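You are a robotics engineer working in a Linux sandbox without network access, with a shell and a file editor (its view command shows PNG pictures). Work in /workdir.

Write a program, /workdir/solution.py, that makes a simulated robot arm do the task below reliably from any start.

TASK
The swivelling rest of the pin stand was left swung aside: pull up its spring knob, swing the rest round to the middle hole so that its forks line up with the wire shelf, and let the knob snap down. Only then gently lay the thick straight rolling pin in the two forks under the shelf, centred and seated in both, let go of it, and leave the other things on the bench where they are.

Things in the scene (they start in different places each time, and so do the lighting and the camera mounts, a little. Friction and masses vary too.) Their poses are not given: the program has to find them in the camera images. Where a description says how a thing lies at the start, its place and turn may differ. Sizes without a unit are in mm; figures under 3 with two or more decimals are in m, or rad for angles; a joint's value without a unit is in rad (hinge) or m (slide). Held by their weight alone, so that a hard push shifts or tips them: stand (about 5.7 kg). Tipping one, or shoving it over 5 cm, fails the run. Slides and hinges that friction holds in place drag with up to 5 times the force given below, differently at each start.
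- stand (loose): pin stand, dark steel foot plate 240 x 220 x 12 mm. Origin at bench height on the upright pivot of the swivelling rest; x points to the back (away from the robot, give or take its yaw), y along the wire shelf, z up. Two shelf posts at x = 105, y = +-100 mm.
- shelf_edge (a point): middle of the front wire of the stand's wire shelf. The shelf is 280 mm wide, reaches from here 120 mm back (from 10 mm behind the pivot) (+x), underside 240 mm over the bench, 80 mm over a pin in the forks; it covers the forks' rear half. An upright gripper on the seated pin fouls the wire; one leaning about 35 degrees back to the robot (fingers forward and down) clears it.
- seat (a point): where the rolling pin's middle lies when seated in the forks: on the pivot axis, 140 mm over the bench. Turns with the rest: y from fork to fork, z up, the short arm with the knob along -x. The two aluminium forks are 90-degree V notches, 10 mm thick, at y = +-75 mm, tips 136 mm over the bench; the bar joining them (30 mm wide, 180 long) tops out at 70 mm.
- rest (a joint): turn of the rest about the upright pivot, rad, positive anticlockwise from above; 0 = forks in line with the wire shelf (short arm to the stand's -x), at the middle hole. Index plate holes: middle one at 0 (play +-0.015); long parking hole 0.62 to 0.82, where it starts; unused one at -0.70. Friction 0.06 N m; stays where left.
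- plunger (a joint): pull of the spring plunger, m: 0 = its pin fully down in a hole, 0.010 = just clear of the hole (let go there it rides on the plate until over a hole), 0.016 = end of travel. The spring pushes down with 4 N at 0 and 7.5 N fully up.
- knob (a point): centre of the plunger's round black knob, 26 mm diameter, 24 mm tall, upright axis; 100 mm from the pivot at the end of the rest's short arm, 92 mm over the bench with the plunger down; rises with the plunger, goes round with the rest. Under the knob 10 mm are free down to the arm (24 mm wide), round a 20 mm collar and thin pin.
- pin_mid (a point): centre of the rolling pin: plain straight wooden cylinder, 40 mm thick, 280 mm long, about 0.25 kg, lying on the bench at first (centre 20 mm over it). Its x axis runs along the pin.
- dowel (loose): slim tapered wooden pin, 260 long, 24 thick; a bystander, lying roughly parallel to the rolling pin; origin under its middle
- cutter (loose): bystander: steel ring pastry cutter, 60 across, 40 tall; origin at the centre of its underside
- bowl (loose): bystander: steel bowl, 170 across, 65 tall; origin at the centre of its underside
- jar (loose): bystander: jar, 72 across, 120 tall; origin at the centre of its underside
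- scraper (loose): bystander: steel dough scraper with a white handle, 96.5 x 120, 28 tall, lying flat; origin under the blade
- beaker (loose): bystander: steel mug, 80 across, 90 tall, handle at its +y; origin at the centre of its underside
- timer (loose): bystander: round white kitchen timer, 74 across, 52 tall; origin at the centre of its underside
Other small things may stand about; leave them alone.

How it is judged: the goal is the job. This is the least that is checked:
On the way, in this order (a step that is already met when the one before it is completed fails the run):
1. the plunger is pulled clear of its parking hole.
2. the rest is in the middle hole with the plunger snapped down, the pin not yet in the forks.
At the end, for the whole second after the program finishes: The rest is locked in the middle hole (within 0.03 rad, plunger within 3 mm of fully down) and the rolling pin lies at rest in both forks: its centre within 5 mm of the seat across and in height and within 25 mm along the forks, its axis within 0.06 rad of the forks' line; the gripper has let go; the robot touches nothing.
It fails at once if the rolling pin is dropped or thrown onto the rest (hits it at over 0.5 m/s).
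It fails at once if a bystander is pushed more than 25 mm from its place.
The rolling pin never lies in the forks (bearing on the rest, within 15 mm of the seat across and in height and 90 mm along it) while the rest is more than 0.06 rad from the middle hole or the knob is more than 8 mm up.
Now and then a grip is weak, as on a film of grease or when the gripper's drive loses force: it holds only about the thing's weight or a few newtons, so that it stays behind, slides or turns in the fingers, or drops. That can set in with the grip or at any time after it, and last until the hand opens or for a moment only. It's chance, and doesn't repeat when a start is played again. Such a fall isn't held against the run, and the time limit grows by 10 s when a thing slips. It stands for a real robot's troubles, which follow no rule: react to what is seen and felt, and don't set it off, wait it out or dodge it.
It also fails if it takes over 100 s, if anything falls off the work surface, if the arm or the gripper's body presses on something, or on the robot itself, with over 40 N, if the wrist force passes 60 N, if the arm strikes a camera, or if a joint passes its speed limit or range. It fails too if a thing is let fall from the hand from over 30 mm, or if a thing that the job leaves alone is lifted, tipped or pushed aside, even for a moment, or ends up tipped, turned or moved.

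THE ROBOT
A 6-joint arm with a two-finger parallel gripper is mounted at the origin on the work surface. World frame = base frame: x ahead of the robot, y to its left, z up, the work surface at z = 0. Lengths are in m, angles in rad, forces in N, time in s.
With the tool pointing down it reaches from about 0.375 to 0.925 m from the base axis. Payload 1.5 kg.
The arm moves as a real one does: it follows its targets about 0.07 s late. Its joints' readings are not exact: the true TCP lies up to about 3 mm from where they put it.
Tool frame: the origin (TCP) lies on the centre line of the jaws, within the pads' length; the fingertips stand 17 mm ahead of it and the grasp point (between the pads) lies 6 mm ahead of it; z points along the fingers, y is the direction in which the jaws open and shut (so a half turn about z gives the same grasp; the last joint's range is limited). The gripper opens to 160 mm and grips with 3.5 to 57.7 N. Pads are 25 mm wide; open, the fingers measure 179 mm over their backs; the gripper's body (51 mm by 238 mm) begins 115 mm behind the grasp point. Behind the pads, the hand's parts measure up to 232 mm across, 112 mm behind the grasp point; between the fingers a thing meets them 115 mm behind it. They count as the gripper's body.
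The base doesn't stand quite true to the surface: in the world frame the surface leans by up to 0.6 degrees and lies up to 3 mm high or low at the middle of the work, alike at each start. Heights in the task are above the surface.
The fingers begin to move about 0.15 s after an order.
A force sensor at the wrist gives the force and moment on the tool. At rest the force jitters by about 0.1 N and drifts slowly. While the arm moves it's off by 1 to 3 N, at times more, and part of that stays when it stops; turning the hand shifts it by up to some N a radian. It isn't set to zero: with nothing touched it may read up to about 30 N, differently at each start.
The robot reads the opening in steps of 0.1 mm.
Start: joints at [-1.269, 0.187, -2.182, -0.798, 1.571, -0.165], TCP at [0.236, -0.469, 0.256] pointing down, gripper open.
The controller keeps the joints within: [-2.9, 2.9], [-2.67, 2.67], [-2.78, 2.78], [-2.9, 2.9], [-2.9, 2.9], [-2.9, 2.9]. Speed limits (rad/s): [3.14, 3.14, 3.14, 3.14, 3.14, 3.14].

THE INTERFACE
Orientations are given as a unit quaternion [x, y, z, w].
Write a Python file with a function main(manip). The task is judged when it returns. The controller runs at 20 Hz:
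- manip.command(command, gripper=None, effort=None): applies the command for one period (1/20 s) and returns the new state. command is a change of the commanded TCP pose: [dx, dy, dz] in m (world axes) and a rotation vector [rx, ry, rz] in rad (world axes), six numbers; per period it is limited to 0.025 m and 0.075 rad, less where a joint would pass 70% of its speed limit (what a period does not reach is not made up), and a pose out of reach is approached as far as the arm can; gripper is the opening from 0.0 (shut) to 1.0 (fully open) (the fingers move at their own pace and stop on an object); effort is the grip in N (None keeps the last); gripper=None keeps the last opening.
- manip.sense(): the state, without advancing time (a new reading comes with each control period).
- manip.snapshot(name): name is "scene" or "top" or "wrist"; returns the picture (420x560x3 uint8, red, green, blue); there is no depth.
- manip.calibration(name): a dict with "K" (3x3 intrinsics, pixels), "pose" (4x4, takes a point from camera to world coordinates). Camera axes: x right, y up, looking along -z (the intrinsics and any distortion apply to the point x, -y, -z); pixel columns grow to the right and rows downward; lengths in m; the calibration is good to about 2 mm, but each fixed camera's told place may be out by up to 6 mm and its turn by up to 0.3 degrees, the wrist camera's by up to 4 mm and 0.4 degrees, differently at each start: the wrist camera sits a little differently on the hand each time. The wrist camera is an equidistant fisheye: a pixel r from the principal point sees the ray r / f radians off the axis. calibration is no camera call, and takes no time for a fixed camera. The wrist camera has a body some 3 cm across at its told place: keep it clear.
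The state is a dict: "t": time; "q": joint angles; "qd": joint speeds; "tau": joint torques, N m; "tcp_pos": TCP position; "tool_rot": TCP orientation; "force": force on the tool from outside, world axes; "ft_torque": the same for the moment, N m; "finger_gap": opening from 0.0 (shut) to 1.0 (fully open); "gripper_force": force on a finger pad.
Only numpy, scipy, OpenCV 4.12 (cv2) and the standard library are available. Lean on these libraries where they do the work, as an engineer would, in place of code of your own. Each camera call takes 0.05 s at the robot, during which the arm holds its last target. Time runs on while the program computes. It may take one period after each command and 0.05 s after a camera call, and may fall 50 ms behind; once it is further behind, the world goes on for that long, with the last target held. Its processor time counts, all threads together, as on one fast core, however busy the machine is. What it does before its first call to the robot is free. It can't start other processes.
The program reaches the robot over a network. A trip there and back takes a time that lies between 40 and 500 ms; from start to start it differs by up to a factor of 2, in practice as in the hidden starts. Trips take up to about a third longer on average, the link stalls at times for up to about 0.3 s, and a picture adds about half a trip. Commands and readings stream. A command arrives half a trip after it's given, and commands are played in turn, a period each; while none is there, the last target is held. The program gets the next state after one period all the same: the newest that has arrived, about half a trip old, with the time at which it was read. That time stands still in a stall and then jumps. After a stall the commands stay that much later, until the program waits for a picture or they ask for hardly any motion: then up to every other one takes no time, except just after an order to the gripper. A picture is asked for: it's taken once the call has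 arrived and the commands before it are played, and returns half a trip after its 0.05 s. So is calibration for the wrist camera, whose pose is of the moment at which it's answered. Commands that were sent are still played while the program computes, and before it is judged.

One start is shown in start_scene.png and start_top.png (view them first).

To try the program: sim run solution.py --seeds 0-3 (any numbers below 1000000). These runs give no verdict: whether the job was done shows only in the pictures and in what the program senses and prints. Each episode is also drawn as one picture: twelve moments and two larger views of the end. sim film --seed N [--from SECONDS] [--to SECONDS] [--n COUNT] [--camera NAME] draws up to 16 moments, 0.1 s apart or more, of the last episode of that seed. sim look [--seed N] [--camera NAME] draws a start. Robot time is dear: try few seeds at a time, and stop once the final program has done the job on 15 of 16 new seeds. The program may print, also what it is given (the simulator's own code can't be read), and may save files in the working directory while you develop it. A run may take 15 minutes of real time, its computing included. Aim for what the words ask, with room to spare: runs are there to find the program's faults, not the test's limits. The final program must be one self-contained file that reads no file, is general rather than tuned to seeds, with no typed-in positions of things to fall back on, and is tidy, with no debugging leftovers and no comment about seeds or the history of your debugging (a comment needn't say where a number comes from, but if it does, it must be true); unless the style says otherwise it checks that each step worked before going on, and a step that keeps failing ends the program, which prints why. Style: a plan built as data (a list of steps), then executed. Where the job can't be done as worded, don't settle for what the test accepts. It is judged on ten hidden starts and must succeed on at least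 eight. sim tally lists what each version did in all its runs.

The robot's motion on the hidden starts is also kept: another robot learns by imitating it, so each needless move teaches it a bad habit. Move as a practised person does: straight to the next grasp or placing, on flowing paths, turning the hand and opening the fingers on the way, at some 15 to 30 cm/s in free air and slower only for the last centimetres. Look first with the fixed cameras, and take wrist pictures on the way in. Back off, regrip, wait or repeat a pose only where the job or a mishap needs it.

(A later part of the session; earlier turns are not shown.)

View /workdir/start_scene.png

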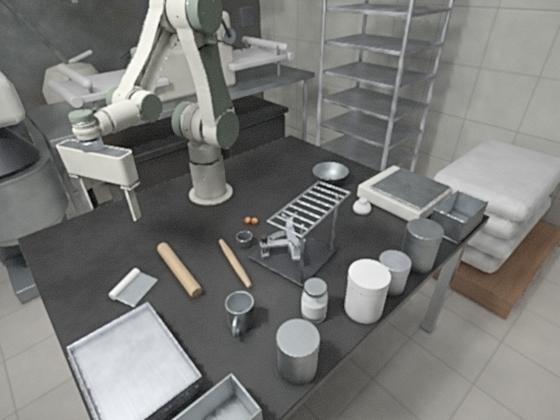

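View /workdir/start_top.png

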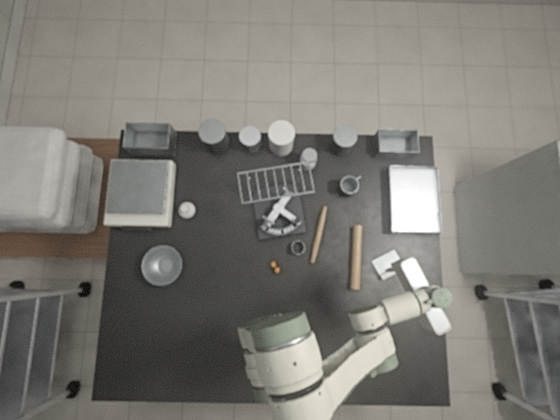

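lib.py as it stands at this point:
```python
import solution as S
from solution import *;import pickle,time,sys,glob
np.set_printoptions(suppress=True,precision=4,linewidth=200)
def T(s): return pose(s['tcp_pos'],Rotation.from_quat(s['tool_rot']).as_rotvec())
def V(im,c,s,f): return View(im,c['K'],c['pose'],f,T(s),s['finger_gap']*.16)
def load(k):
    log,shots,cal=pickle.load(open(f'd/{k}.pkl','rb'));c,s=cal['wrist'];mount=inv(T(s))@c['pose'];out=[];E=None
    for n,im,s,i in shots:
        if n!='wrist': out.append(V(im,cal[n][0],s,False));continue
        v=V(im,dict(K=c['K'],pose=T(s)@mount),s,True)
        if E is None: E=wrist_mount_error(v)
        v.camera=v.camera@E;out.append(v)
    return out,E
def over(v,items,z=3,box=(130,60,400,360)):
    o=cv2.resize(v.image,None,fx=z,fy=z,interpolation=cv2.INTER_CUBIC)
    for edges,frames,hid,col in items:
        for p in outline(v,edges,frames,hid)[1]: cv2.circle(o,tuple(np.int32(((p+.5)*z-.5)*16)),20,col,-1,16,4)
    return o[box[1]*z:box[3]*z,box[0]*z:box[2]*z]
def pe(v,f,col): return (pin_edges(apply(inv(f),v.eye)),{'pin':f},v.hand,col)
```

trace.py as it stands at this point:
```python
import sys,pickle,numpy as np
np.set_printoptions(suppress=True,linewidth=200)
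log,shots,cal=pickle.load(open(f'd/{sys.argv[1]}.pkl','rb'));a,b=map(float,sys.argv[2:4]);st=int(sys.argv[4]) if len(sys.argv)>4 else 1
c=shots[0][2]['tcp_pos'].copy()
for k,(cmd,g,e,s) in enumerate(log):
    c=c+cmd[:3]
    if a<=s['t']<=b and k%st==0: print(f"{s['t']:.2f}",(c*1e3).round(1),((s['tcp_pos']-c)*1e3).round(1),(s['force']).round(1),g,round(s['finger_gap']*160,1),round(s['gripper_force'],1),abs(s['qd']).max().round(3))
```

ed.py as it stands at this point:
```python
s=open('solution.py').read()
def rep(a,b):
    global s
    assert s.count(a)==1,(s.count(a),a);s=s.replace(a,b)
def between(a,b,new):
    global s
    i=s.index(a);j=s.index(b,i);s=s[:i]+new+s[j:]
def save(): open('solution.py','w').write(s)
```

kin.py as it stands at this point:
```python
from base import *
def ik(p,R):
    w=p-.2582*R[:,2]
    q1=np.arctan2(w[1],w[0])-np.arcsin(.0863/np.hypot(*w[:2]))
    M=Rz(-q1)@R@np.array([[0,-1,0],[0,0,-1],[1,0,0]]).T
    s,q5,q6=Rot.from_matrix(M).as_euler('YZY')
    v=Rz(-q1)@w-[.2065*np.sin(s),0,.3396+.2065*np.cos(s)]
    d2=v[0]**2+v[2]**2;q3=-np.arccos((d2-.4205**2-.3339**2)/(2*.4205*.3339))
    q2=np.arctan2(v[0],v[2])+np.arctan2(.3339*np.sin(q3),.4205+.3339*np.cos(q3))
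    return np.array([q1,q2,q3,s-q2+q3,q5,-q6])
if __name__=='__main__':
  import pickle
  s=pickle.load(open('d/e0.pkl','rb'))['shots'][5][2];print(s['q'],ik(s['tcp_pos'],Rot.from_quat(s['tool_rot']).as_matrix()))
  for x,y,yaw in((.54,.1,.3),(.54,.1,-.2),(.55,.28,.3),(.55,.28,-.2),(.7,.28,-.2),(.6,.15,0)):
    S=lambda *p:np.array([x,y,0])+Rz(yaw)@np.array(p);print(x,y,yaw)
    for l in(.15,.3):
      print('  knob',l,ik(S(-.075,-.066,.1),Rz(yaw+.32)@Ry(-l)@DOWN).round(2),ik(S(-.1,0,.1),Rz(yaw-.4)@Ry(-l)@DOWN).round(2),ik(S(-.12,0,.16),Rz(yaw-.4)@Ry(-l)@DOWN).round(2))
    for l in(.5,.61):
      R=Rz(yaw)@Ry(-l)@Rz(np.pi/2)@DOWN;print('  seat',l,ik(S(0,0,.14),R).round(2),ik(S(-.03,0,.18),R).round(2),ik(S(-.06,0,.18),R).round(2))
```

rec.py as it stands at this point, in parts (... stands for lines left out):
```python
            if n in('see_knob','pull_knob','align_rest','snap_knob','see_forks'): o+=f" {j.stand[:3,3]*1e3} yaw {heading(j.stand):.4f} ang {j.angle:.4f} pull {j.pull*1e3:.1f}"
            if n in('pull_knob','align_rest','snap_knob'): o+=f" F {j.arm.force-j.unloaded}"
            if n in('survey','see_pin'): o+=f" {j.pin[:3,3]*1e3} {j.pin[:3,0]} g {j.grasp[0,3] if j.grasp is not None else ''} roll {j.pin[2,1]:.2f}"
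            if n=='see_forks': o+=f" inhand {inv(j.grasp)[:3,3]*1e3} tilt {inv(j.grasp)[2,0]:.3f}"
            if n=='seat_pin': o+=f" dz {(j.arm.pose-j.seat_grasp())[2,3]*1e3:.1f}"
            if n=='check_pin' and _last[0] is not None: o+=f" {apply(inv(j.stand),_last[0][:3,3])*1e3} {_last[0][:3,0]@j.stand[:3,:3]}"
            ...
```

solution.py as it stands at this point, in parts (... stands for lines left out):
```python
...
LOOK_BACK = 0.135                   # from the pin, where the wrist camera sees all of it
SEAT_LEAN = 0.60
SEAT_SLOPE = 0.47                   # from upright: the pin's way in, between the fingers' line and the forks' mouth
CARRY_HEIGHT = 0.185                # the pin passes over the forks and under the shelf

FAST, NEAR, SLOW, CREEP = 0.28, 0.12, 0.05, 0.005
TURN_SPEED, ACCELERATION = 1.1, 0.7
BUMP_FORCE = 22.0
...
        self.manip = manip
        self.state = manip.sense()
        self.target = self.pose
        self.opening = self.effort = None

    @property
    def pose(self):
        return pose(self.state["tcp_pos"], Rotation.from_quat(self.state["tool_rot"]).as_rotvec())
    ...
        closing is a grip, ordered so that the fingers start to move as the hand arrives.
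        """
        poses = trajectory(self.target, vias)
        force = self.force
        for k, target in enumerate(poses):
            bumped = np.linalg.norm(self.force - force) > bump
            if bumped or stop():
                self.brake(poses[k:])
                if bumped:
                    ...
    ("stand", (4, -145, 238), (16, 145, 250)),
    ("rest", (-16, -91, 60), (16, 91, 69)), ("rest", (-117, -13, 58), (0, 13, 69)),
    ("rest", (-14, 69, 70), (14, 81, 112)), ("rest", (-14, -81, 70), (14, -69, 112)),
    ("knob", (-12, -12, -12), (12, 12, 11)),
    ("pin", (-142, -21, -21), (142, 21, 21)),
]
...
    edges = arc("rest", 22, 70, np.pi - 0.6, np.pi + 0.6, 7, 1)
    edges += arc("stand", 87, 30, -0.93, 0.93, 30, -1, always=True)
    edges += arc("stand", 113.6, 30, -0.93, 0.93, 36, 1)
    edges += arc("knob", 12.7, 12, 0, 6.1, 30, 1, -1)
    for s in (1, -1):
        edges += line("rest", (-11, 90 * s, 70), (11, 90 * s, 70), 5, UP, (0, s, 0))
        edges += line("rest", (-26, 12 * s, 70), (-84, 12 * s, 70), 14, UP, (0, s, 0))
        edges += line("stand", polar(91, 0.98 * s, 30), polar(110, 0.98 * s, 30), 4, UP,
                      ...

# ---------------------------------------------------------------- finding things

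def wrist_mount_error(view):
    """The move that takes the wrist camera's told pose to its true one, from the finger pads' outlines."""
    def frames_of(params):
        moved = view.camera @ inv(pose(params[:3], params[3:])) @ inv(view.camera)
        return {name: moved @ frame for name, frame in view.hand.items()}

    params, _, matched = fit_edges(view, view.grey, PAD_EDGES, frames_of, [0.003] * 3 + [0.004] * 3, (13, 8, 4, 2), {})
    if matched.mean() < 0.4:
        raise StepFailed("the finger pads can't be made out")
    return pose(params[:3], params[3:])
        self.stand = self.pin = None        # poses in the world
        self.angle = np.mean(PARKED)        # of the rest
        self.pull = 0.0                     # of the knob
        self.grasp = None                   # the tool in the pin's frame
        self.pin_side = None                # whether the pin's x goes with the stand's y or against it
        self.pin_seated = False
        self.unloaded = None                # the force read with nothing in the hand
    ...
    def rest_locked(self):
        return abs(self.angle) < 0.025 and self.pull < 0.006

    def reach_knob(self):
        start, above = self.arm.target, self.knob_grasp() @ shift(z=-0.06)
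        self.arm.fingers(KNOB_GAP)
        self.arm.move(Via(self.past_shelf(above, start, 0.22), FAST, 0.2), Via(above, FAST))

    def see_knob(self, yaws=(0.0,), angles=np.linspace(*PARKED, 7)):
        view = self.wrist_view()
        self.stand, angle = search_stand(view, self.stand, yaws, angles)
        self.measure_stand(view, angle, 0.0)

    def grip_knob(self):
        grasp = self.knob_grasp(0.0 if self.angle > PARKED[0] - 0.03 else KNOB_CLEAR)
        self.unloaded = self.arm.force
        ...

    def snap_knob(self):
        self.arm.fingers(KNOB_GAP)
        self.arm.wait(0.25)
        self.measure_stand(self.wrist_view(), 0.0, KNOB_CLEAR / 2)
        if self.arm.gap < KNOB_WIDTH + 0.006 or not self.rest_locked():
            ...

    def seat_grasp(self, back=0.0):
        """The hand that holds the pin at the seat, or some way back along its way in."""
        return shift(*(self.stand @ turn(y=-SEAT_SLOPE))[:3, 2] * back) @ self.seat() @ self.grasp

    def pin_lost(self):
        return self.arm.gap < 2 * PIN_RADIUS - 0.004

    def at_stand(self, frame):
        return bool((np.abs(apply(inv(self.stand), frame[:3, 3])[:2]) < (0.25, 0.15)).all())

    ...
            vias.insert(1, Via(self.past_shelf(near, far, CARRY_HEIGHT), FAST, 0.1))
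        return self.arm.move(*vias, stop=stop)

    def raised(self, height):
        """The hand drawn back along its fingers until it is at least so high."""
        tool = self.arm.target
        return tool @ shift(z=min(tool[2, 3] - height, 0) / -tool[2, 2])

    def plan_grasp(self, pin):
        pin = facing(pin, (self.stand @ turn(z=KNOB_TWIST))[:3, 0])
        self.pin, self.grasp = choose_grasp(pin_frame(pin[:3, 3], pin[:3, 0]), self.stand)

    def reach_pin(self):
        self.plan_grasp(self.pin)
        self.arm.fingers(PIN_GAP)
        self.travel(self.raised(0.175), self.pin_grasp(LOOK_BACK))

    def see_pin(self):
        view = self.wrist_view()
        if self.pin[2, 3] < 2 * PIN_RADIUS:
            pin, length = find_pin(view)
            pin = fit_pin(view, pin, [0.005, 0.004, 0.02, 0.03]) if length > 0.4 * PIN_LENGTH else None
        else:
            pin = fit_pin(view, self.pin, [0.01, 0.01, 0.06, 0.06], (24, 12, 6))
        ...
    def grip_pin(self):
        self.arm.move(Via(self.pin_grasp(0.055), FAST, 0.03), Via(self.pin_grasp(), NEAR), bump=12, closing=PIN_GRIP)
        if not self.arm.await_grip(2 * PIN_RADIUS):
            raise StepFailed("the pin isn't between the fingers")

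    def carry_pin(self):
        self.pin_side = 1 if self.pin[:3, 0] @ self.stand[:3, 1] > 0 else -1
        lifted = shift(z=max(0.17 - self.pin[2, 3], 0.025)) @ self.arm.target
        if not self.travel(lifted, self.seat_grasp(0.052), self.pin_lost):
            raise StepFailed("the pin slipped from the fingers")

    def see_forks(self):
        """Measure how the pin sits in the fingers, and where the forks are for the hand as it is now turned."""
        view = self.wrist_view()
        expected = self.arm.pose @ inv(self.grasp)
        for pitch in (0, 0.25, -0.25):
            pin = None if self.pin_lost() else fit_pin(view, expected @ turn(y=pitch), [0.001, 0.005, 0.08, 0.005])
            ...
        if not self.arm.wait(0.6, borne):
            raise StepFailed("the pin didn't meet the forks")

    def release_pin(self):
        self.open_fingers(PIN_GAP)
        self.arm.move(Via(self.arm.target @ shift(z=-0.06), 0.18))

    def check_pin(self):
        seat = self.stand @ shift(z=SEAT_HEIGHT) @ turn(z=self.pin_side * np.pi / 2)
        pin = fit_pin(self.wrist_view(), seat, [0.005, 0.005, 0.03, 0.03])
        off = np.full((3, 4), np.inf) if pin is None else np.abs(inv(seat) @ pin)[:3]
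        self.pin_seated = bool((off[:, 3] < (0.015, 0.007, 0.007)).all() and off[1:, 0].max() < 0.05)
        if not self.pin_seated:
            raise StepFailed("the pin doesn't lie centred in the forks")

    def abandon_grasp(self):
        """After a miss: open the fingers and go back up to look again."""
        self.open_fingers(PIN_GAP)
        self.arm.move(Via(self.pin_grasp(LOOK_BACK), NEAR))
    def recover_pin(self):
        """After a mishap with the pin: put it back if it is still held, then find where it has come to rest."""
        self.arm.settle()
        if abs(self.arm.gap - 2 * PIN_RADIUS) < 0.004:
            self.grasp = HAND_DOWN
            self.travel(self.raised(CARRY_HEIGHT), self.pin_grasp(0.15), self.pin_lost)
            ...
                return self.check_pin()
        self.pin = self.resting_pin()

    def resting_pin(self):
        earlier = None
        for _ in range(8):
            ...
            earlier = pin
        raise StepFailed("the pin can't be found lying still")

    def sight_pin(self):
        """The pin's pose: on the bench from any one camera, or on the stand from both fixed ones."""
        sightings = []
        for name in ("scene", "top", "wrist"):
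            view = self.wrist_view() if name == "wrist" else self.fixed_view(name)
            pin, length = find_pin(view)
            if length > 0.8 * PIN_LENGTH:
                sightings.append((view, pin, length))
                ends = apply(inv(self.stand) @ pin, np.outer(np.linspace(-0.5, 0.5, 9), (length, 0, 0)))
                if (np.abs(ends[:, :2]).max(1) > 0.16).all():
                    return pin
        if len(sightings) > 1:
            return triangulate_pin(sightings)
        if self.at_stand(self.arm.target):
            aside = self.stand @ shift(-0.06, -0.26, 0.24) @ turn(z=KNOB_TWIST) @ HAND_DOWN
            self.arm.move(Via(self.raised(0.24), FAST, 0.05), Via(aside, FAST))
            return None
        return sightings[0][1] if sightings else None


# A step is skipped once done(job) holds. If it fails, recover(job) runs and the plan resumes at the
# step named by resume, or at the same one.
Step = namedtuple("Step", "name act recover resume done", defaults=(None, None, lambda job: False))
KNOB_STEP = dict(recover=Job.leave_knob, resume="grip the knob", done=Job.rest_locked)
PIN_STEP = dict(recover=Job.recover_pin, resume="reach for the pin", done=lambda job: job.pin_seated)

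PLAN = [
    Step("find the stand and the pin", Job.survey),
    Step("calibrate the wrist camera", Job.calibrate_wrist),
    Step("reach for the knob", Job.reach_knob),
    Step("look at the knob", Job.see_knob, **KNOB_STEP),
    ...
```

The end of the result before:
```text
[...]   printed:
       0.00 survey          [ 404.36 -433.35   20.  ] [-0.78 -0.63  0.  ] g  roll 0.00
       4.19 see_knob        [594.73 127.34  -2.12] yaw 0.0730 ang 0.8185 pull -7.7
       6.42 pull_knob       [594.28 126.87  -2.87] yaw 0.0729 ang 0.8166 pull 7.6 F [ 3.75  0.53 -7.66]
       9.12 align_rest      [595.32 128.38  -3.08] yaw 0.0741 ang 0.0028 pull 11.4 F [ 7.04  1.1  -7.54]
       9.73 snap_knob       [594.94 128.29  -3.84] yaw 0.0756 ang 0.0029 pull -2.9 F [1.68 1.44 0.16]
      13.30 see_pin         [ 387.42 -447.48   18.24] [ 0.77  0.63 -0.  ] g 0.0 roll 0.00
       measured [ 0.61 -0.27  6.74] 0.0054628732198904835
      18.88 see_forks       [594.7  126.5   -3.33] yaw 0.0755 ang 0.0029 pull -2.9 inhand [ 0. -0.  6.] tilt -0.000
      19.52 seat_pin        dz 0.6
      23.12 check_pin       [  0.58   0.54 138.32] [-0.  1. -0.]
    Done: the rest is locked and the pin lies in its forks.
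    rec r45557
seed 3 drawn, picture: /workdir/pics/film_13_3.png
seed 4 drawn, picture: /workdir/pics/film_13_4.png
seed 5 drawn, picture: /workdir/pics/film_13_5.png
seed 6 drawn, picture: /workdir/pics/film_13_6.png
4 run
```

```bash
cd /workdir; python3 - <<'E'
from lib import *
rows=[]
for k in('r58912','r57814','r29875','r45557'):
    vs,E=load(k);print(k,E[:3,3]*1e3,cv2.Rodrigues(E[:3,:3])[0].ravel())
    for i in range(2,9):
        try: e=wrist_mount_error(vs[i]);d=apply(inv(vs[i].hand['tool'])@vs[i].camera@e@inv(vs[i].camera)@vs[i].hand['tool'],(0,0,0))*1e3;print('   ',i,d.round(1))
        except StepFailed: pass
    log=pickle.load(open(f'd/{k}.pkl','rb'))[0];F=np.array([l[3]['force'] for l in log]);t=np.array([l[3]['t'] for l in log]);n=np.linalg.norm(F-F[80],axis=1);print(' peak',t[n.argmax()],n.max(),F[n.argmax()]-F[80], 'minq3',min(l[3]['q'][2] for l in log),min(l[3]['q'][3] for l in log))
vs,E=load('r58912');st=find_stand(vs[0]);o=[]
o.append(over(vs[1],[(PAD_EDGES,vs[1].hand,{},(255,0,0))],3,(0,200,560,360)))
st,a=search_stand(vs[2],st,[0],np.linspace(.62,.82,7));r=[]
for v,a0 in((vs[2],a),(vs[3],a),(vs[4],0),(vs[5],0)):
    st,a,p=fit_stand(v,st,a0,0.0,v.hand);fr=stand_frames(st,a,p);r.append(over(v,[(PAD_EDGES,v.hand,{},(0,255,0)),(STAND_EDGES,fr,{**fr,**v.hand},(255,0,0))],3,(110,60,390,330)))
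cv2.imwrite('a.png',np.vstack([o[0],np.hstack(r[:2]),np.hstack(r[2:])])[...,::-1])
E
python3 trace.py r57814 18.8 21 2
```

View /workdir/a.png

```text
r58912 [-1.3337 -1.0765  0.3179] [ 0.0002 -0.004   0.0088]
    2 [-0.4  1.   2.2]
    3 [-1.2  1.   2.6]
    4 [-1.8  1.1  2. ]
    5 [ 3.5  1.9 -6.9]
    6 [-0.   1.   2.2]
    7 [0.  1.2 1.8]
    8 [-0.  1.  2.]
 peak 7.2833 13.668241054264366 [11.1913  2.0233 -7.5817] minq3 -2.7179674114229955 -2.5918834220593396
r57814 [ 0.9551 -2.5829  2.5981] [-0.0004  0.0016 -0.0042]
    2 [-0.3 -0.   0.4]
    3 [-0.6 -0.   1.4]
    4 [-0.3 -0.   1.3]
    5 [ 4.2  0.9 -8.9]
    6 [-0.   0.   0.3]
    7 [-0.5 -0.   0.3]
    8 [-0.1  0.1  0.2]
 peak 20.6417 23.168077436754707 [-20.3838  -0.6086  10.9949] minq3 -2.611389372039464 -2.098912617288635
r29875 [ 0.031  -4.1754  0.76  ] [-0.0001  0.0021  0.0022]
    2 [ 0.1  0.  -0.2]
    3 [0.1 0.  0.3]
    4 [-0.2  0.1  0.6]
    5 [ 3.2  0.6 -7.2]
    6 [-0.1  0.   0.2]
    7 [-0.3  0.   0.6]
    8 [-0.1 -0.1  0.3]
 peak 17.4 12.361124489780272 [-10.2929   1.7404   6.6201] minq3 -2.4878041567550744 -2.2088383330834986
r45557 [ 0.1598 -0.2    -2.9652] [ 0.0004  0.003  -0.0044]
    2 [-0.1  0.1  0.5]
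    3 [-0.5  0.   1. ]
    4 [-0.3 -0.1  1.2]
    5 [ 3.6  0.6 -6.9]
    6 [-0.1  0.1  0.3]
    7 [-0.1  0.   0. ]
    8 [0.  0.  0.1]
 peak 10.0333 10.099289796336612 [ 7.5788  0.924  -6.6109] minq3 -2.6220151129669502 -2.3952562796887866
18.89 [628.1 244.2 138.6] [-4.9 -5.7 14.6] [-15.5  -0.4  -9.4] 0.0 39.6 30.0 0.14
18.98 [628.4 244.2 138.2] [-2.8 -5.3 12.6] [-15.5   0.   -8.5] 0.0 39.6 30.0 0.102
19.09 [628.6 244.2 137.7] [-0.4 -5.2  9.5] [-15.2   0.3  -8.8] 0.0 39.6 30.0 0.114
19.19 [628.8 244.1 137.3] [ 0.7 -5.4  6.4] [-15.3   0.4  -9.4] 0.0 39.6 30.0 0.056
19.29 [629.  244.1 136.8] [ 0.8 -5.3  6.2] [-15.3   0.1  -9. ] 0.0 39.6 30.0 0.012
19.37 [629.3 244.1 136.4] [ 0.8 -5.2  6.9] [-15.5   0.3  -8.6] 0.0 39.6 30.0 0.008
19.45 [629.5 244.1 135.9] [ 0.8 -5.1  7.2] [-15.8   0.4  -8.8] 0.0 39.6 30.0 0.014
19.56 [629.7 244.1 135.5] [ 0.8 -5.2  7. ] [-15.4   0.2  -8.7] 0.0 39.6 30.0 0.015
19.69 [629.9 244.1 135. ] [ 0.9 -5.3  6.6] [-15.5   0.1  -8.6] 0.0 39.6 30.0 0.012
19.78 [630.2 244.1 134.6] [ 0.9 -5.3  6.7] [-15.4   0.5  -8.4] 0.0 39.6 30.0 0.011
19.88 [630.4 244.1 134.2] [ 1.  -5.3  6.8] [-15.1   0.2  -8. ] 0.0 39.6 30.0 0.013
19.99 [630.6 244.  133.7] [ 1.1 -5.4  6.9] [-14.8   0.3  -7.6] 0.0 39.6 30.0 0.012
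20.09 [630.9 244.  133.3] [ 1.1 -5.4  7. ] [-14.8   0.2  -7.4] 0.0 39.6 30.0 0.013
20.18 [631.1 244.  132.8] [ 1.2 -5.4  7.1] [-14.4   0.3  -6.8] 0.0 39.6 30.0 0.013
20.29 [631.3 244.  132.4] [ 1.2 -5.4  7.3] [-16.7  -0.1  -4.8] 0.0 39.6 30.0 0.016
20.38 [631.4 244.  132.1] [ 1.1 -5.4  7.4] [-20.5  -0.8  -1.6] 0.0 39.6 30.0 0.013
20.48 [631.4 244.  132.1] [ 1.2 -5.4  7.4] [-24.8  -1.6   1.8] 0.3625 39.6 30.0 0.018
20.58 [631.4 244.  132.1] [ 1.2 -5.3  7.4] [-29.2  -2.5   4.8] 0.3625 39.6 30.0 0.015
20.68 [631.4 244.  132.1] [ 1.4 -5.3  7.3] [-30.2  -2.8   6. ] 0.3625 39.6 30.0 0.019
20.79 [631.4 244.  132.1] [ 1.7 -5.2  7.3] [-29.4  -2.4   5.7] 0.3625 39.6 30.0 0.007
20.88 [631.4 244.  132.1] [ 1.7 -5.   7.1] [-17.7  -1.6  -2.4] 0.3625 40.2 0.0 0.167
20.98 [631.3 244.  132.4] [ 1.9 -5.   4.8] [-15.7   0.   -6.4] 0.3625 53.6 0.0 0.029
```

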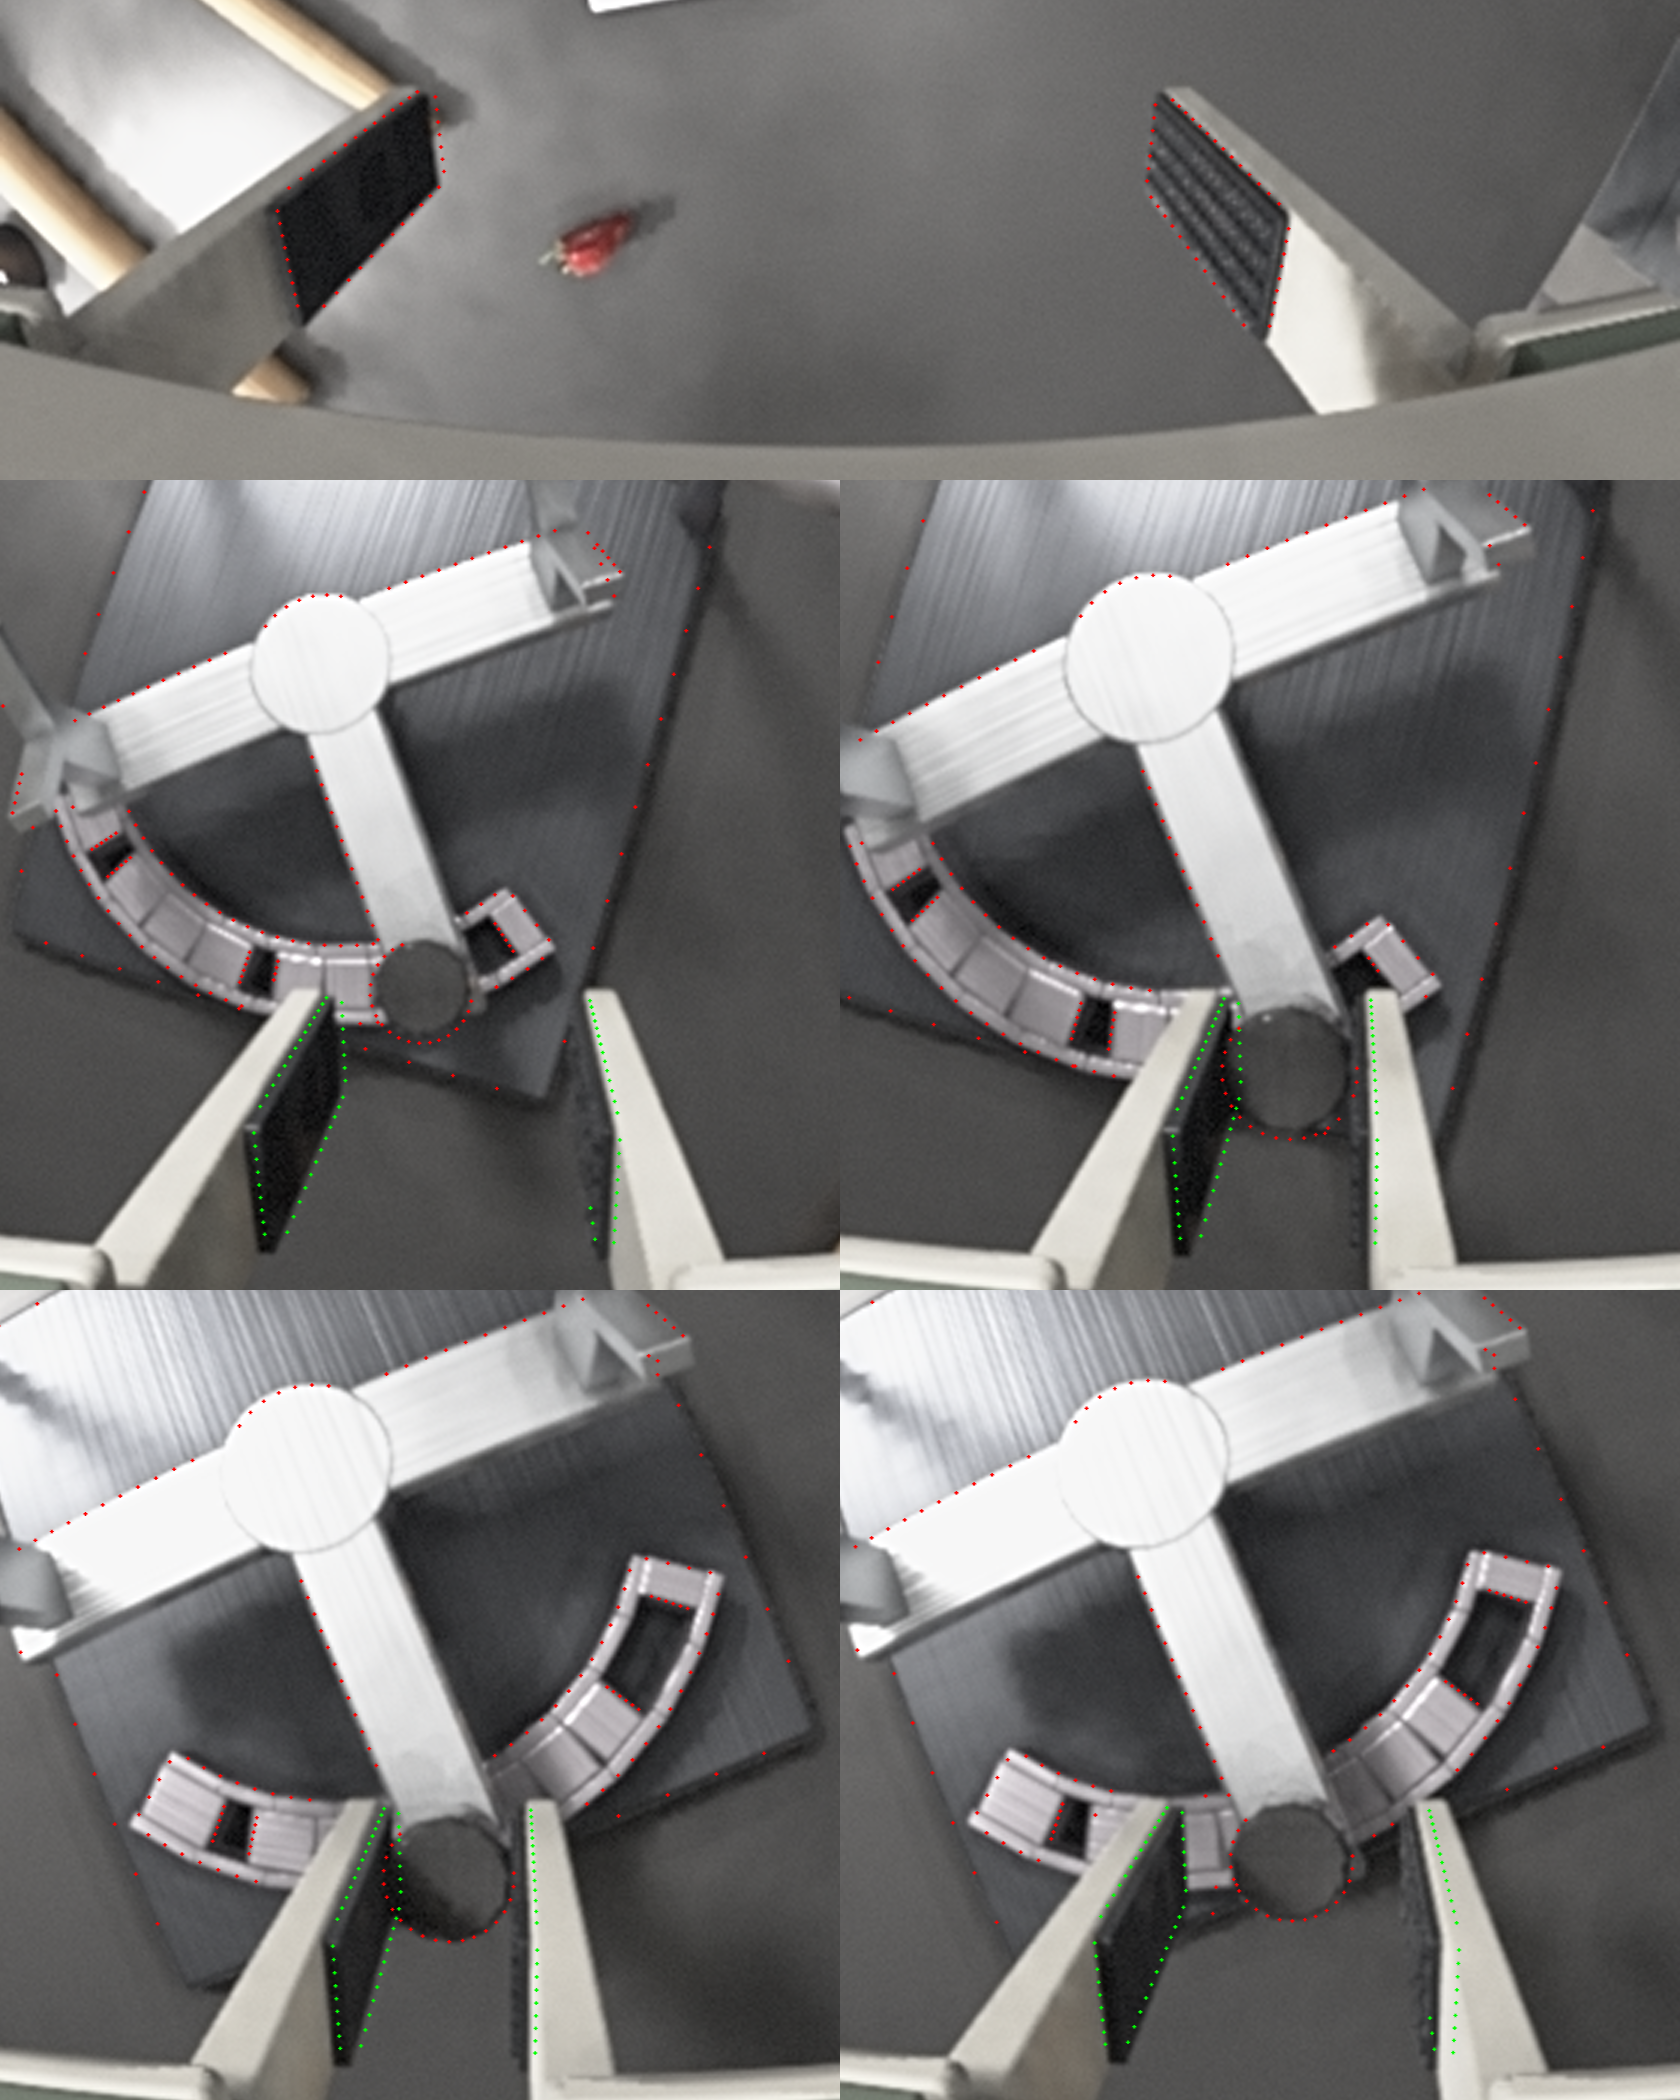

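```bash
cd /workdir; python3 - <<'E'
from ed import *
rep('''    params, _, matched = fit_edges(view, view.grey, PAD_EDGES, frames_of, [0.003] * 3 + [0.004] * 3, (13, 8, 4, 2), {})
''','''    spread, ribless = [0.003] * 3 + [0.004] * 3, cv2.morphologyEx(view.grey, cv2.MORPH_OPEN, np.ones((5, 5)))
    params = fit_edges(view, ribless, PAD_EDGES, frames_of, spread, reaches, {})[0]
    params, _, matched = fit_edges(view, view.grey, PAD_EDGES, frames_of, spread, (3, 2), {}, params)
''')
rep("def wrist_mount_error(view):","def wrist_mount_error(view, reaches=(13, 9, 6, 5)):")
rep('''    edges += arc("knob", 12.7, 12, 0, 6.1, 30, 1, -1)
''','''    edges += arc("knob", 12.7, 12, 0, 6.1, 30, 1, -1)
    edges += [edge._replace(face=edge.outward) for edge in arc("knob", 12.7, -12, 0, 6.1, 30, 1, -1, True)]
''')
rep('("knob", (-12, -12, -12), (12, 12, 11))','("knob", (-9, -9, -11), (9, 9, 11))')
rep('''        self.opening = self.effort = None
''','''        self.opening = self.effort = None
        self.known_forces = [self.force]
''')
rep('''        force = self.force
        for k, target in enumerate(poses):
            bumped = np.linalg.norm(self.force - force) > bump
''','''        self.known_forces = [self.known_forces[-1], self.force]       # coming off a load is no bump
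        for k, target in enumerate(poses):
            bumped = np.linalg.norm(self.force - self.known_forces, axis=1).min() > bump
''')
rep("FAST, NEAR, SLOW, CREEP = 0.28, 0.12, 0.05, 0.005","FAST, NEAR, SLOW, CREEP = 0.28, 0.12, 0.05, 0.004")
rep('''        self.grasp = None                   # the tool in the pin's frame
''','''        self.grasp = self.hold = None       # the tool in the pin's frame, as planned and as it is
        self.bench_grasp = None             # where the hand last took the pin from the bench
''')
rep('''        view = self.wrist_view()
        self.stand, angle = search_stand(''','''        view = self.wrist_view()
        with suppress(StepFailed):
            self.wrist_mount = self.wrist_mount @ wrist_mount_error(view, (4,))
        view.camera = self.arm.pose @ self.wrist_mount
        self.stand, angle = search_stand(''')
rep("self.arm.wait(0.25)","self.arm.wait(0.3)")
rep("@ self.seat() @ self.grasp","@ self.seat() @ self.hold")
between("    def raised(self","    def plan_grasp",'''    def raised(self, height):
        """The hand drawn back along its fingers until it is at least so high."""
        tool = self.arm.target
        return tool @ shift(z=min(tool[2, 3] - height, 0) / -tool[2, 2])

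    def stood_off(self):
        """The hand where it can set off from: over the forks, back from the shelf, leaning half as much."""
        tool = self.arm.target
        if not self.at_stand(tool):
            return self.raised(LOOK_BACK)
        x, y, z = apply(inv(self.stand), tool[:3, 3])
        result = turn(*(0.5 * np.cross(tool[:3, 2], (0, 0, -1)))) @ tool
        result[:3, 3] = apply(self.stand, (min(x, -0.06), y, max(z, CARRY_HEIGHT)))
        return result

''')
rep("self.travel(self.raised(0.175), self.pin_grasp(LOOK_BACK))","self.travel(self.stood_off(), self.pin_grasp(LOOK_BACK))")
rep('''            raise StepFailed("the pin isn't between the fingers")
''','''            raise StepFailed("the pin isn't between the fingers")
        self.hold = self.grasp
        if self.pin_on_bench():
            self.bench_grasp = self.pin_grasp()
''')
rep("        if self.pin[2, 3] < 2 * PIN_RADIUS:\n","        if self.pin_on_bench():\n")
rep("    def at_stand(self","    def pin_on_bench(self):\n        return self.pin[2, 3] < 1.4 * PIN_RADIUS\n\n    def at_stand(self")
rep("self.seat_grasp(0.052)","self.seat_grasp(SEAT_BACK)")
rep("CARRY_HEIGHT = 0.185 ","SEAT_BACK = 0.052                   # where that way begins\nCARRY_HEIGHT = 0.185 ")
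between("        expected = self.arm.pose @ inv(self.grasp)","    def release_pin",'''        expected = self.arm.pose @ inv(self.hold)
        fits = (fit_pin(view, expected @ turn(y=pitch), [0.001, 0.005, 0.08, 0.005]) for pitch in (0, 0.25, -0.25))
        pin = None if self.pin_lost() else next((fit for fit in fits if fit is not None), None)
        if pin is None:
            raise StepFailed("the pin has slipped in the fingers")
        self.stand = fit_stand(view, self.stand, 0.0, 0.0, {**view.hand, "pin": pin}, locked=True)[0]
        slip = inv(expected) @ pin
        if abs(slip[0, 3]) > 0.008 or abs(slip[2, 3]) > 0.007 or abs(slip[2, 0]) > 0.07:
            self.hold = inv(pin) @ self.arm.pose
            if not hand_is_clear(self.seat_grasp(), self.stand):
                raise StepFailed("the pin has turned too far in the fingers")

    def seat_pin(self):
        """Lower the pin until the forks bear its weight, or press on it a little short of the seat."""
        carrying, seated = self.arm.force[2], self.seat_grasp()[2, 3]
        doubt = 0.0025 if self.hold is self.grasp else 0.007

        def borne():
            support, height = self.arm.force[2] - carrying, self.arm.pose[2, 3] - seated
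            return (support > 1.8 and height < 0.002) or (support > 6 and height < 0.012)

        self.arm.move(Via(self.seat_grasp(0.022), NEAR), Via(self.seat_grasp(doubt + 0.003), SLOW),
                      Via(self.seat_grasp(doubt), 0.015), Via(self.seat_grasp(-0.009), CREEP),
                      stop=lambda: borne() or self.pin_lost(), bump=30)
        if self.pin_lost():
            raise StepFailed("the pin slipped from the fingers")
        if not self.arm.wait(0.6, borne):
            raise StepFailed("the pin didn't meet the forks")

''')
rep("self.arm.target @ shift(z=-0.06), 0.18))","self.arm.target @ shift(z=-0.055), 0.18))")
between("    def check_pin","    def abandon_grasp",'''    def check_pin(self):
        """The camera judges distance poorly, but a pin at rest on the seat's line of sight can only be in the V."""
        seat = self.seat()
        pin = fit_pin(self.wrist_view(), seat, [0.005, 0.003, 0.02, 0.03])
        self.pin_seated = pin is not None and bool(
            (np.abs(inv(seat) @ pin)[[0, 1, 2, 1, 2], [3, 3, 3, 0, 0]] < (0.018, 0.007, 0.018, 0.05, 0.1)).all())
        if not self.pin_seated:
            raise StepFailed("the pin doesn't lie centred in the forks")

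''')
between("        if abs(self.arm.gap - 2 * PIN_RADIUS) < 0.004:","    def resting_pin",'''        if abs(self.arm.gap - 2 * PIN_RADIUS) < 0.004 and self.bench_grasp is not None:
            self.travel(self.stood_off(), shift(z=0.15) @ self.bench_grasp, self.pin_lost)
            self.arm.fingers(0, 8.0)
            self.arm.move(Via(shift(z=0.002) @ self.bench_grasp, 0.08), stop=self.pin_lost)
        self.open_fingers(PIN_GAP)
        at_stand = self.at_stand(self.arm.target)
        self.arm.move(Via(self.raised(CARRY_HEIGHT if at_stand else LOOK_BACK), 0.18))
        if at_stand and self.pin_side:
            with suppress(StepFailed):
                return self.check_pin()
        self.pin = self.resting_pin()

''')
between("    def sight_pin","# A step is skipped",'''    def sight_pin(self):
        """The pin's pose: on the bench from any one camera, or on the stand from both fixed ones.

        If they don't show it, the hand moves out of their way for the next try.
        """
        sightings = []
        for name in ("wrist", "scene", "top"):
            view = self.wrist_view() if name == "wrist" else self.fixed_view(name)
            pin, length = find_pin(view)
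            if length > 0.8 * PIN_LENGTH:
                body = apply(pin, np.outer(np.linspace(-0.5, 0.5, 9), (length, 0, 0)))
                higher = view.on_plane(view.project(body), SEAT_HEIGHT)
                if np.abs(apply(inv(self.stand), np.linspace(body, higher, 6))[..., :2]).max(-1).min() > 0.13:
                    return pin
                if not view.fisheye:
                    sightings.append((view, pin, length))
        if len(sightings) == 2:
            return triangulate_pin(sightings)
        x, y, _ = apply(inv(self.stand), self.arm.target[:3, 3])
        if y > -0.35:
            aside = self.stand @ shift(-0.06, -0.4, 0.24) @ turn(z=KNOB_TWIST) @ HAND_DOWN
            self.travel(self.stood_off(), aside)
            return None
        return sightings[0][1] if sightings else None


''')
rep("        x, y, _ = apply(inv(self.stand), self.arm.target[:3, 3])\n        if y > -0.35:","        if apply(inv(self.stand), self.arm.target[:3, 3])[1] > -0.35:")
save()
E
sed -i 's/inv(j.grasp)/inv(j.hold)/g' rec.py
cat > off3.py <<'E'
from lib import *
for k in('r96913','r67472','r58912','r57814','r29875','r45557'):
    vs,E=load(k);e=wrist_mount_error(vs[2],(4,));d=apply(inv(vs[2].hand['tool'])@vs[2].camera@e@inv(vs[2].camera)@vs[2].hand['tool'],(0,0,0))*1e3
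    for v in vs[2:]:
        if v.fisheye: v.camera=v.camera@e
    st=find_stand(vs[0]);st,a=search_stand(vs[2],st,[0],np.linspace(.62,.82,7));o=[]
    for v,a0,p0 in((vs[2],a,0),(vs[3],a,.01),(vs[4],0,.005),(vs[5],0,.005)):
        st,a,p=fit_stand(v,st,a0,p0,v.hand);o+=[round(a,4),round(p*1e3,1)]
    v=vs[7];f=fit_pin(v,v.hand['tool']@inv(HAND_DOWN),[0.001, 0.005, 0.08, 0.005]);s2=fit_stand(v,st,0,0,{**v.hand,'pin':f},True)[0];f=inv(v.hand['tool'])@f
    side=np.sign(v.hand['tool'][:3,0]@st[:3,1]);seat=s2@shift(z=.14)@turn(y=-.6)@turn(z=side*np.pi/2);g=inv(seat)@fit_pin(vs[-1],seat,[.005,.003,.02,.03])
    print(k,d.round(1),np.array(o),(f[:3,3]*1e3).round(1),round(f[2,0],3),((s2-st)[:3,3]*1e3).round(1),(g[:3,3]*1e3).round(1),g[1:3,0])
E
python3 off3.py
cat > paths.py <<'E'
from lib import *;from kin import ik
class M:
    def sense(s): return dict(tcp_pos=np.array([.236,-.469,.256]),tool_rot=[0.8514,-0.5244,0,0],force=np.zeros(3),finger_gap=1,qd=np.zeros(6))
    def command(s,c,g,e):
        assert np.linalg.norm(c[:3])<.025 and np.linalg.norm(c[3:])<.075,c
        return dict(s.sense(),finger_gap=.25)
def dist(P,st):
    p=apply(inv(st),P)[:,None];return np.linalg.norm(np.maximum(np.maximum(OBSTACLES[1:,0]-p,p-OBSTACLES[1:,1]),0),axis=2).min(0)
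PP=np.outer(np.linspace(-.14,.14,30),(1,0,0))
rng=np.random.default_rng(0);W={}
for n in range(120):
    j=Job(M());P=[];send=j.arm.send;j.arm.send=lambda t:(P.append(t),send(t))
    x,y,yaw=rng.choice([.52,.6,.7]),rng.choice([.08,.3]),rng.uniform(-.2,.36);j.stand=shift(x,y,-.004)@turn(z=yaw);j.angle=rng.uniform(.62,.82)
    while 1:
        j.pin=shift(rng.uniform(.36,.64),rng.uniform(-.47,-.1),.017)@turn(z=rng.uniform(0,7))
        if np.abs(apply(inv(j.stand)@j.pin,PP)[:,:2]).max(1).min()>.2 and np.hypot(*j.pin[:2,3])>.42: break
    def rec(name,pin=False):
        q=np.array([ik(p[:3,3],p[:3,:3]) for p in P]);d=np.array([dist(apply(p,HAND_POINTS),j.stand) for p in P]).min(0)
        r=dict(q3=q[:,2].min(),q4=q[:,3].min(),q6=-abs(q[:,5]).max(),qd=-abs(np.diff(q,axis=0)).max()*20,shelf=d[-1],rest=d[:-1].min(),T=-len(P)/20,room=np.mean([arm_has_room(p) for p in P]))
        if pin: r['pin']=min(dist(apply(p@inv(j.hold),PP),j.stand).min() for p in P)-.02
        for k,v in r.items():
            if not v>=W.setdefault(name,{}).get(k,(9,))[0]: W[name][k]=(round(float(v),3),n)
        P.clear()
    j.reach_knob();rec('reach_knob');j.arm.move(Via(j.knob_grasp(.013),.1));rec('down')
    j.arm.move(*(Via(j.swung(a),.08) for a in np.linspace(j.angle,0,15)[1:]));rec('swing');j.angle=0
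    j.reach_pin();rec('reach_pin')
    if abs(j.pin[2,1])>.01 or j.grasp[0,3]: print('special',n,j.pin[2,1],j.grasp[0,3],apply(inv(j.stand),j.pin[:3,3]))
    j.arm.move(Via(j.pin_grasp(.055),.28,.03),Via(j.pin_grasp(),.12));rec('grip');j.hold=j.grasp;b=j.arm.target
    j.carry_pin();rec('carry',1);j.arm.move(Via(j.seat_grasp(),.1));rec('seat');j.arm.move(Via(j.arm.target@shift(z=-.055),.18));rec('retreat')
    t=j.arm.target;j.travel(j.stood_off(),j.stand@shift(-.06,-.4,.24)@turn(z=KNOB_TWIST)@HAND_DOWN);rec('aside')
    j.arm.target=j.seat_grasp(.02);j.travel(j.stood_off(),shift(z=.15)@b);rec('putback',1)
for k,v in W.items(): print(k,v)
E
python3 paths.py
```

```text
r96913 [ 0.1 -0.   0. ] [ 0.783  -4.7     0.7835 11.7    -0.002  12.5     0.0003 -2.3   ] [-1.3 -0.3  8.5] -0.019 [ 1.6 -1.4 -0.4] [-2.6 -1.  -0.5] [0.0019 0.0116]
r67472 [-0. -0. -0.] [ 0.7413  0.6     0.7471 16.5     0.0005 11.3    -0.0033 -2.7   ] [-1.9  0.2  8.7] 0.018 [ 0.5 -1.  -0.2] [-2.8  2.2 -0.2] [-0.0062  0.0057]
r58912 [-0.2  1.   2.3] [ 0.6455  6.8     0.6445 23.5    -0.001  16.3    -0.003   1.8   ] [-1.2 -1.6 11.4] -0.008 [ 2.5 -1.7  0.6] [-0.5  1.5 -2.7] [-0.0019  0.0116]
r57814 [-0.3 -0.   0.5] [ 0.7415 -4.5     0.7359 10.8    -0.0004 10.3    -0.0004 -2.6   ] [-1.4 -0.3  6.8] -0.004 [ 2.5 -0.9 -0.8] [-1.  -0.3 -0.5] [0.0015 0.    ]
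r29875 [ 0.1 -0.  -0.2] [ 0.6258 -1.6     0.6278 13.1    -0.002  11.9    -0.0012 -1.    ] [-2.2 -0.7  8. ] -0.029 [ 1.3 -0.4 -0.4] [-1.4 -1.  -0.1] [-0.0007 -0.0046]
r45557 [-0.1  0.1  0.4] [ 0.8175 -6.4     0.816   7.4     0.002  10.9     0.0031 -1.8   ] [ 0.5 -0.2  6.9] 0.007 [ 0.6 -1.5  0.6] [ 0.2  0.6 -0.7] [ 0.0023 -0.0048]
special 77 0.29552020666133955 0.0 [ 0.0494 -0.24    0.021 ]
reach_knob {'q3': (-2.803, 116), 'q4': (-1.9, 80), 'q6': (-1.0, 15), 'qd': (-0.912, 80), 'shelf': (0.038, 81), 'rest': (0.025, 30), 'T': (-3.45, 0), 'room': (0.449, 80)}
down {'q3': (-2.762, 80), 'q4': (-2.132, 80), 'q6': (-1.0, 15), 'qd': (-0.567, 80), 'shelf': (0.027, 48), 'rest': (0.003, 105), 'T': (-0.75, 0), 'room': (0.733, 80)}
swing {'q3': (-2.752, 77), 'q4': (-2.175, 77), 'q6': (-1.039, 100), 'qd': (-1.083, 85), 'shelf': (0.028, 81), 'rest': (0.0, 0), 'T': (-1.3, 15), 'room': (1.0, 0)}
reach_pin {'q3': (-2.752, 77), 'q4': (-2.172, 77), 'q6': (-2.139, 72), 'qd': (-2.469, 77), 'shelf': (0.019, 107), 'rest': (0.008, 0), 'T': (-3.55, 30), 'room': (1.0, 0)}
grip {'q3': (-2.64, 17), 'q4': (-1.988, 17), 'q6': (-2.139, 72), 'qd': (-1.186, 17), 'shelf': (0.019, 77), 'rest': (0.057, 77), 'T': (-1.2, 0), 'room': (1.0, 0)}
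carry {'q3': (-2.861, 117), 'q4': (-2.747, 37), 'q6': (-2.139, 72), 'qd': (-2.454, 80), 'shelf': (0.006, 77), 'rest': (0.027, 100), 'T': (-3.8, 30), 'room': (0.726, 117), 'pin': (-0.013, 77)}
seat {'q3': (-2.73, 106), 'q4': (-2.756, 37), 'q6': (-2.132, 100), 'qd': (-0.309, 57), 'shelf': (0.006, 119), 'rest': (0.035, 0), 'T': (-0.8, 0), 'room': (1.0, 0)}
retreat {'q3': (-2.754, 106), 'q4': (-2.799, 89), 'q6': (-2.14, 100), 'qd': (-0.468, 57), 'shelf': (0.012, 119), 'rest': (0.036, 119), 'T': (-0.7, 0), 'room': (0.643, 107)}
aside {'q3': (-2.76, 107), 'q4': (-2.794, 89), 'q6': (-2.157, 100), 'qd': (-3.278, 13), 'shelf': (0.012, 0), 'rest': (0.039, 119), 'T': (-2.5, 0), 'room': (0.905, 107)}
putback {'q3': (-2.751, 117), 'q4': (-2.753, 89), 'q6': (-2.146, 100), 'qd': (-3.035, 13), 'shelf': (0.01, 119), 'rest': (0.033, 77), 'T': (-3.5, 30), 'room': (0.866, 117), 'pin': (-0.015, 77)}
```

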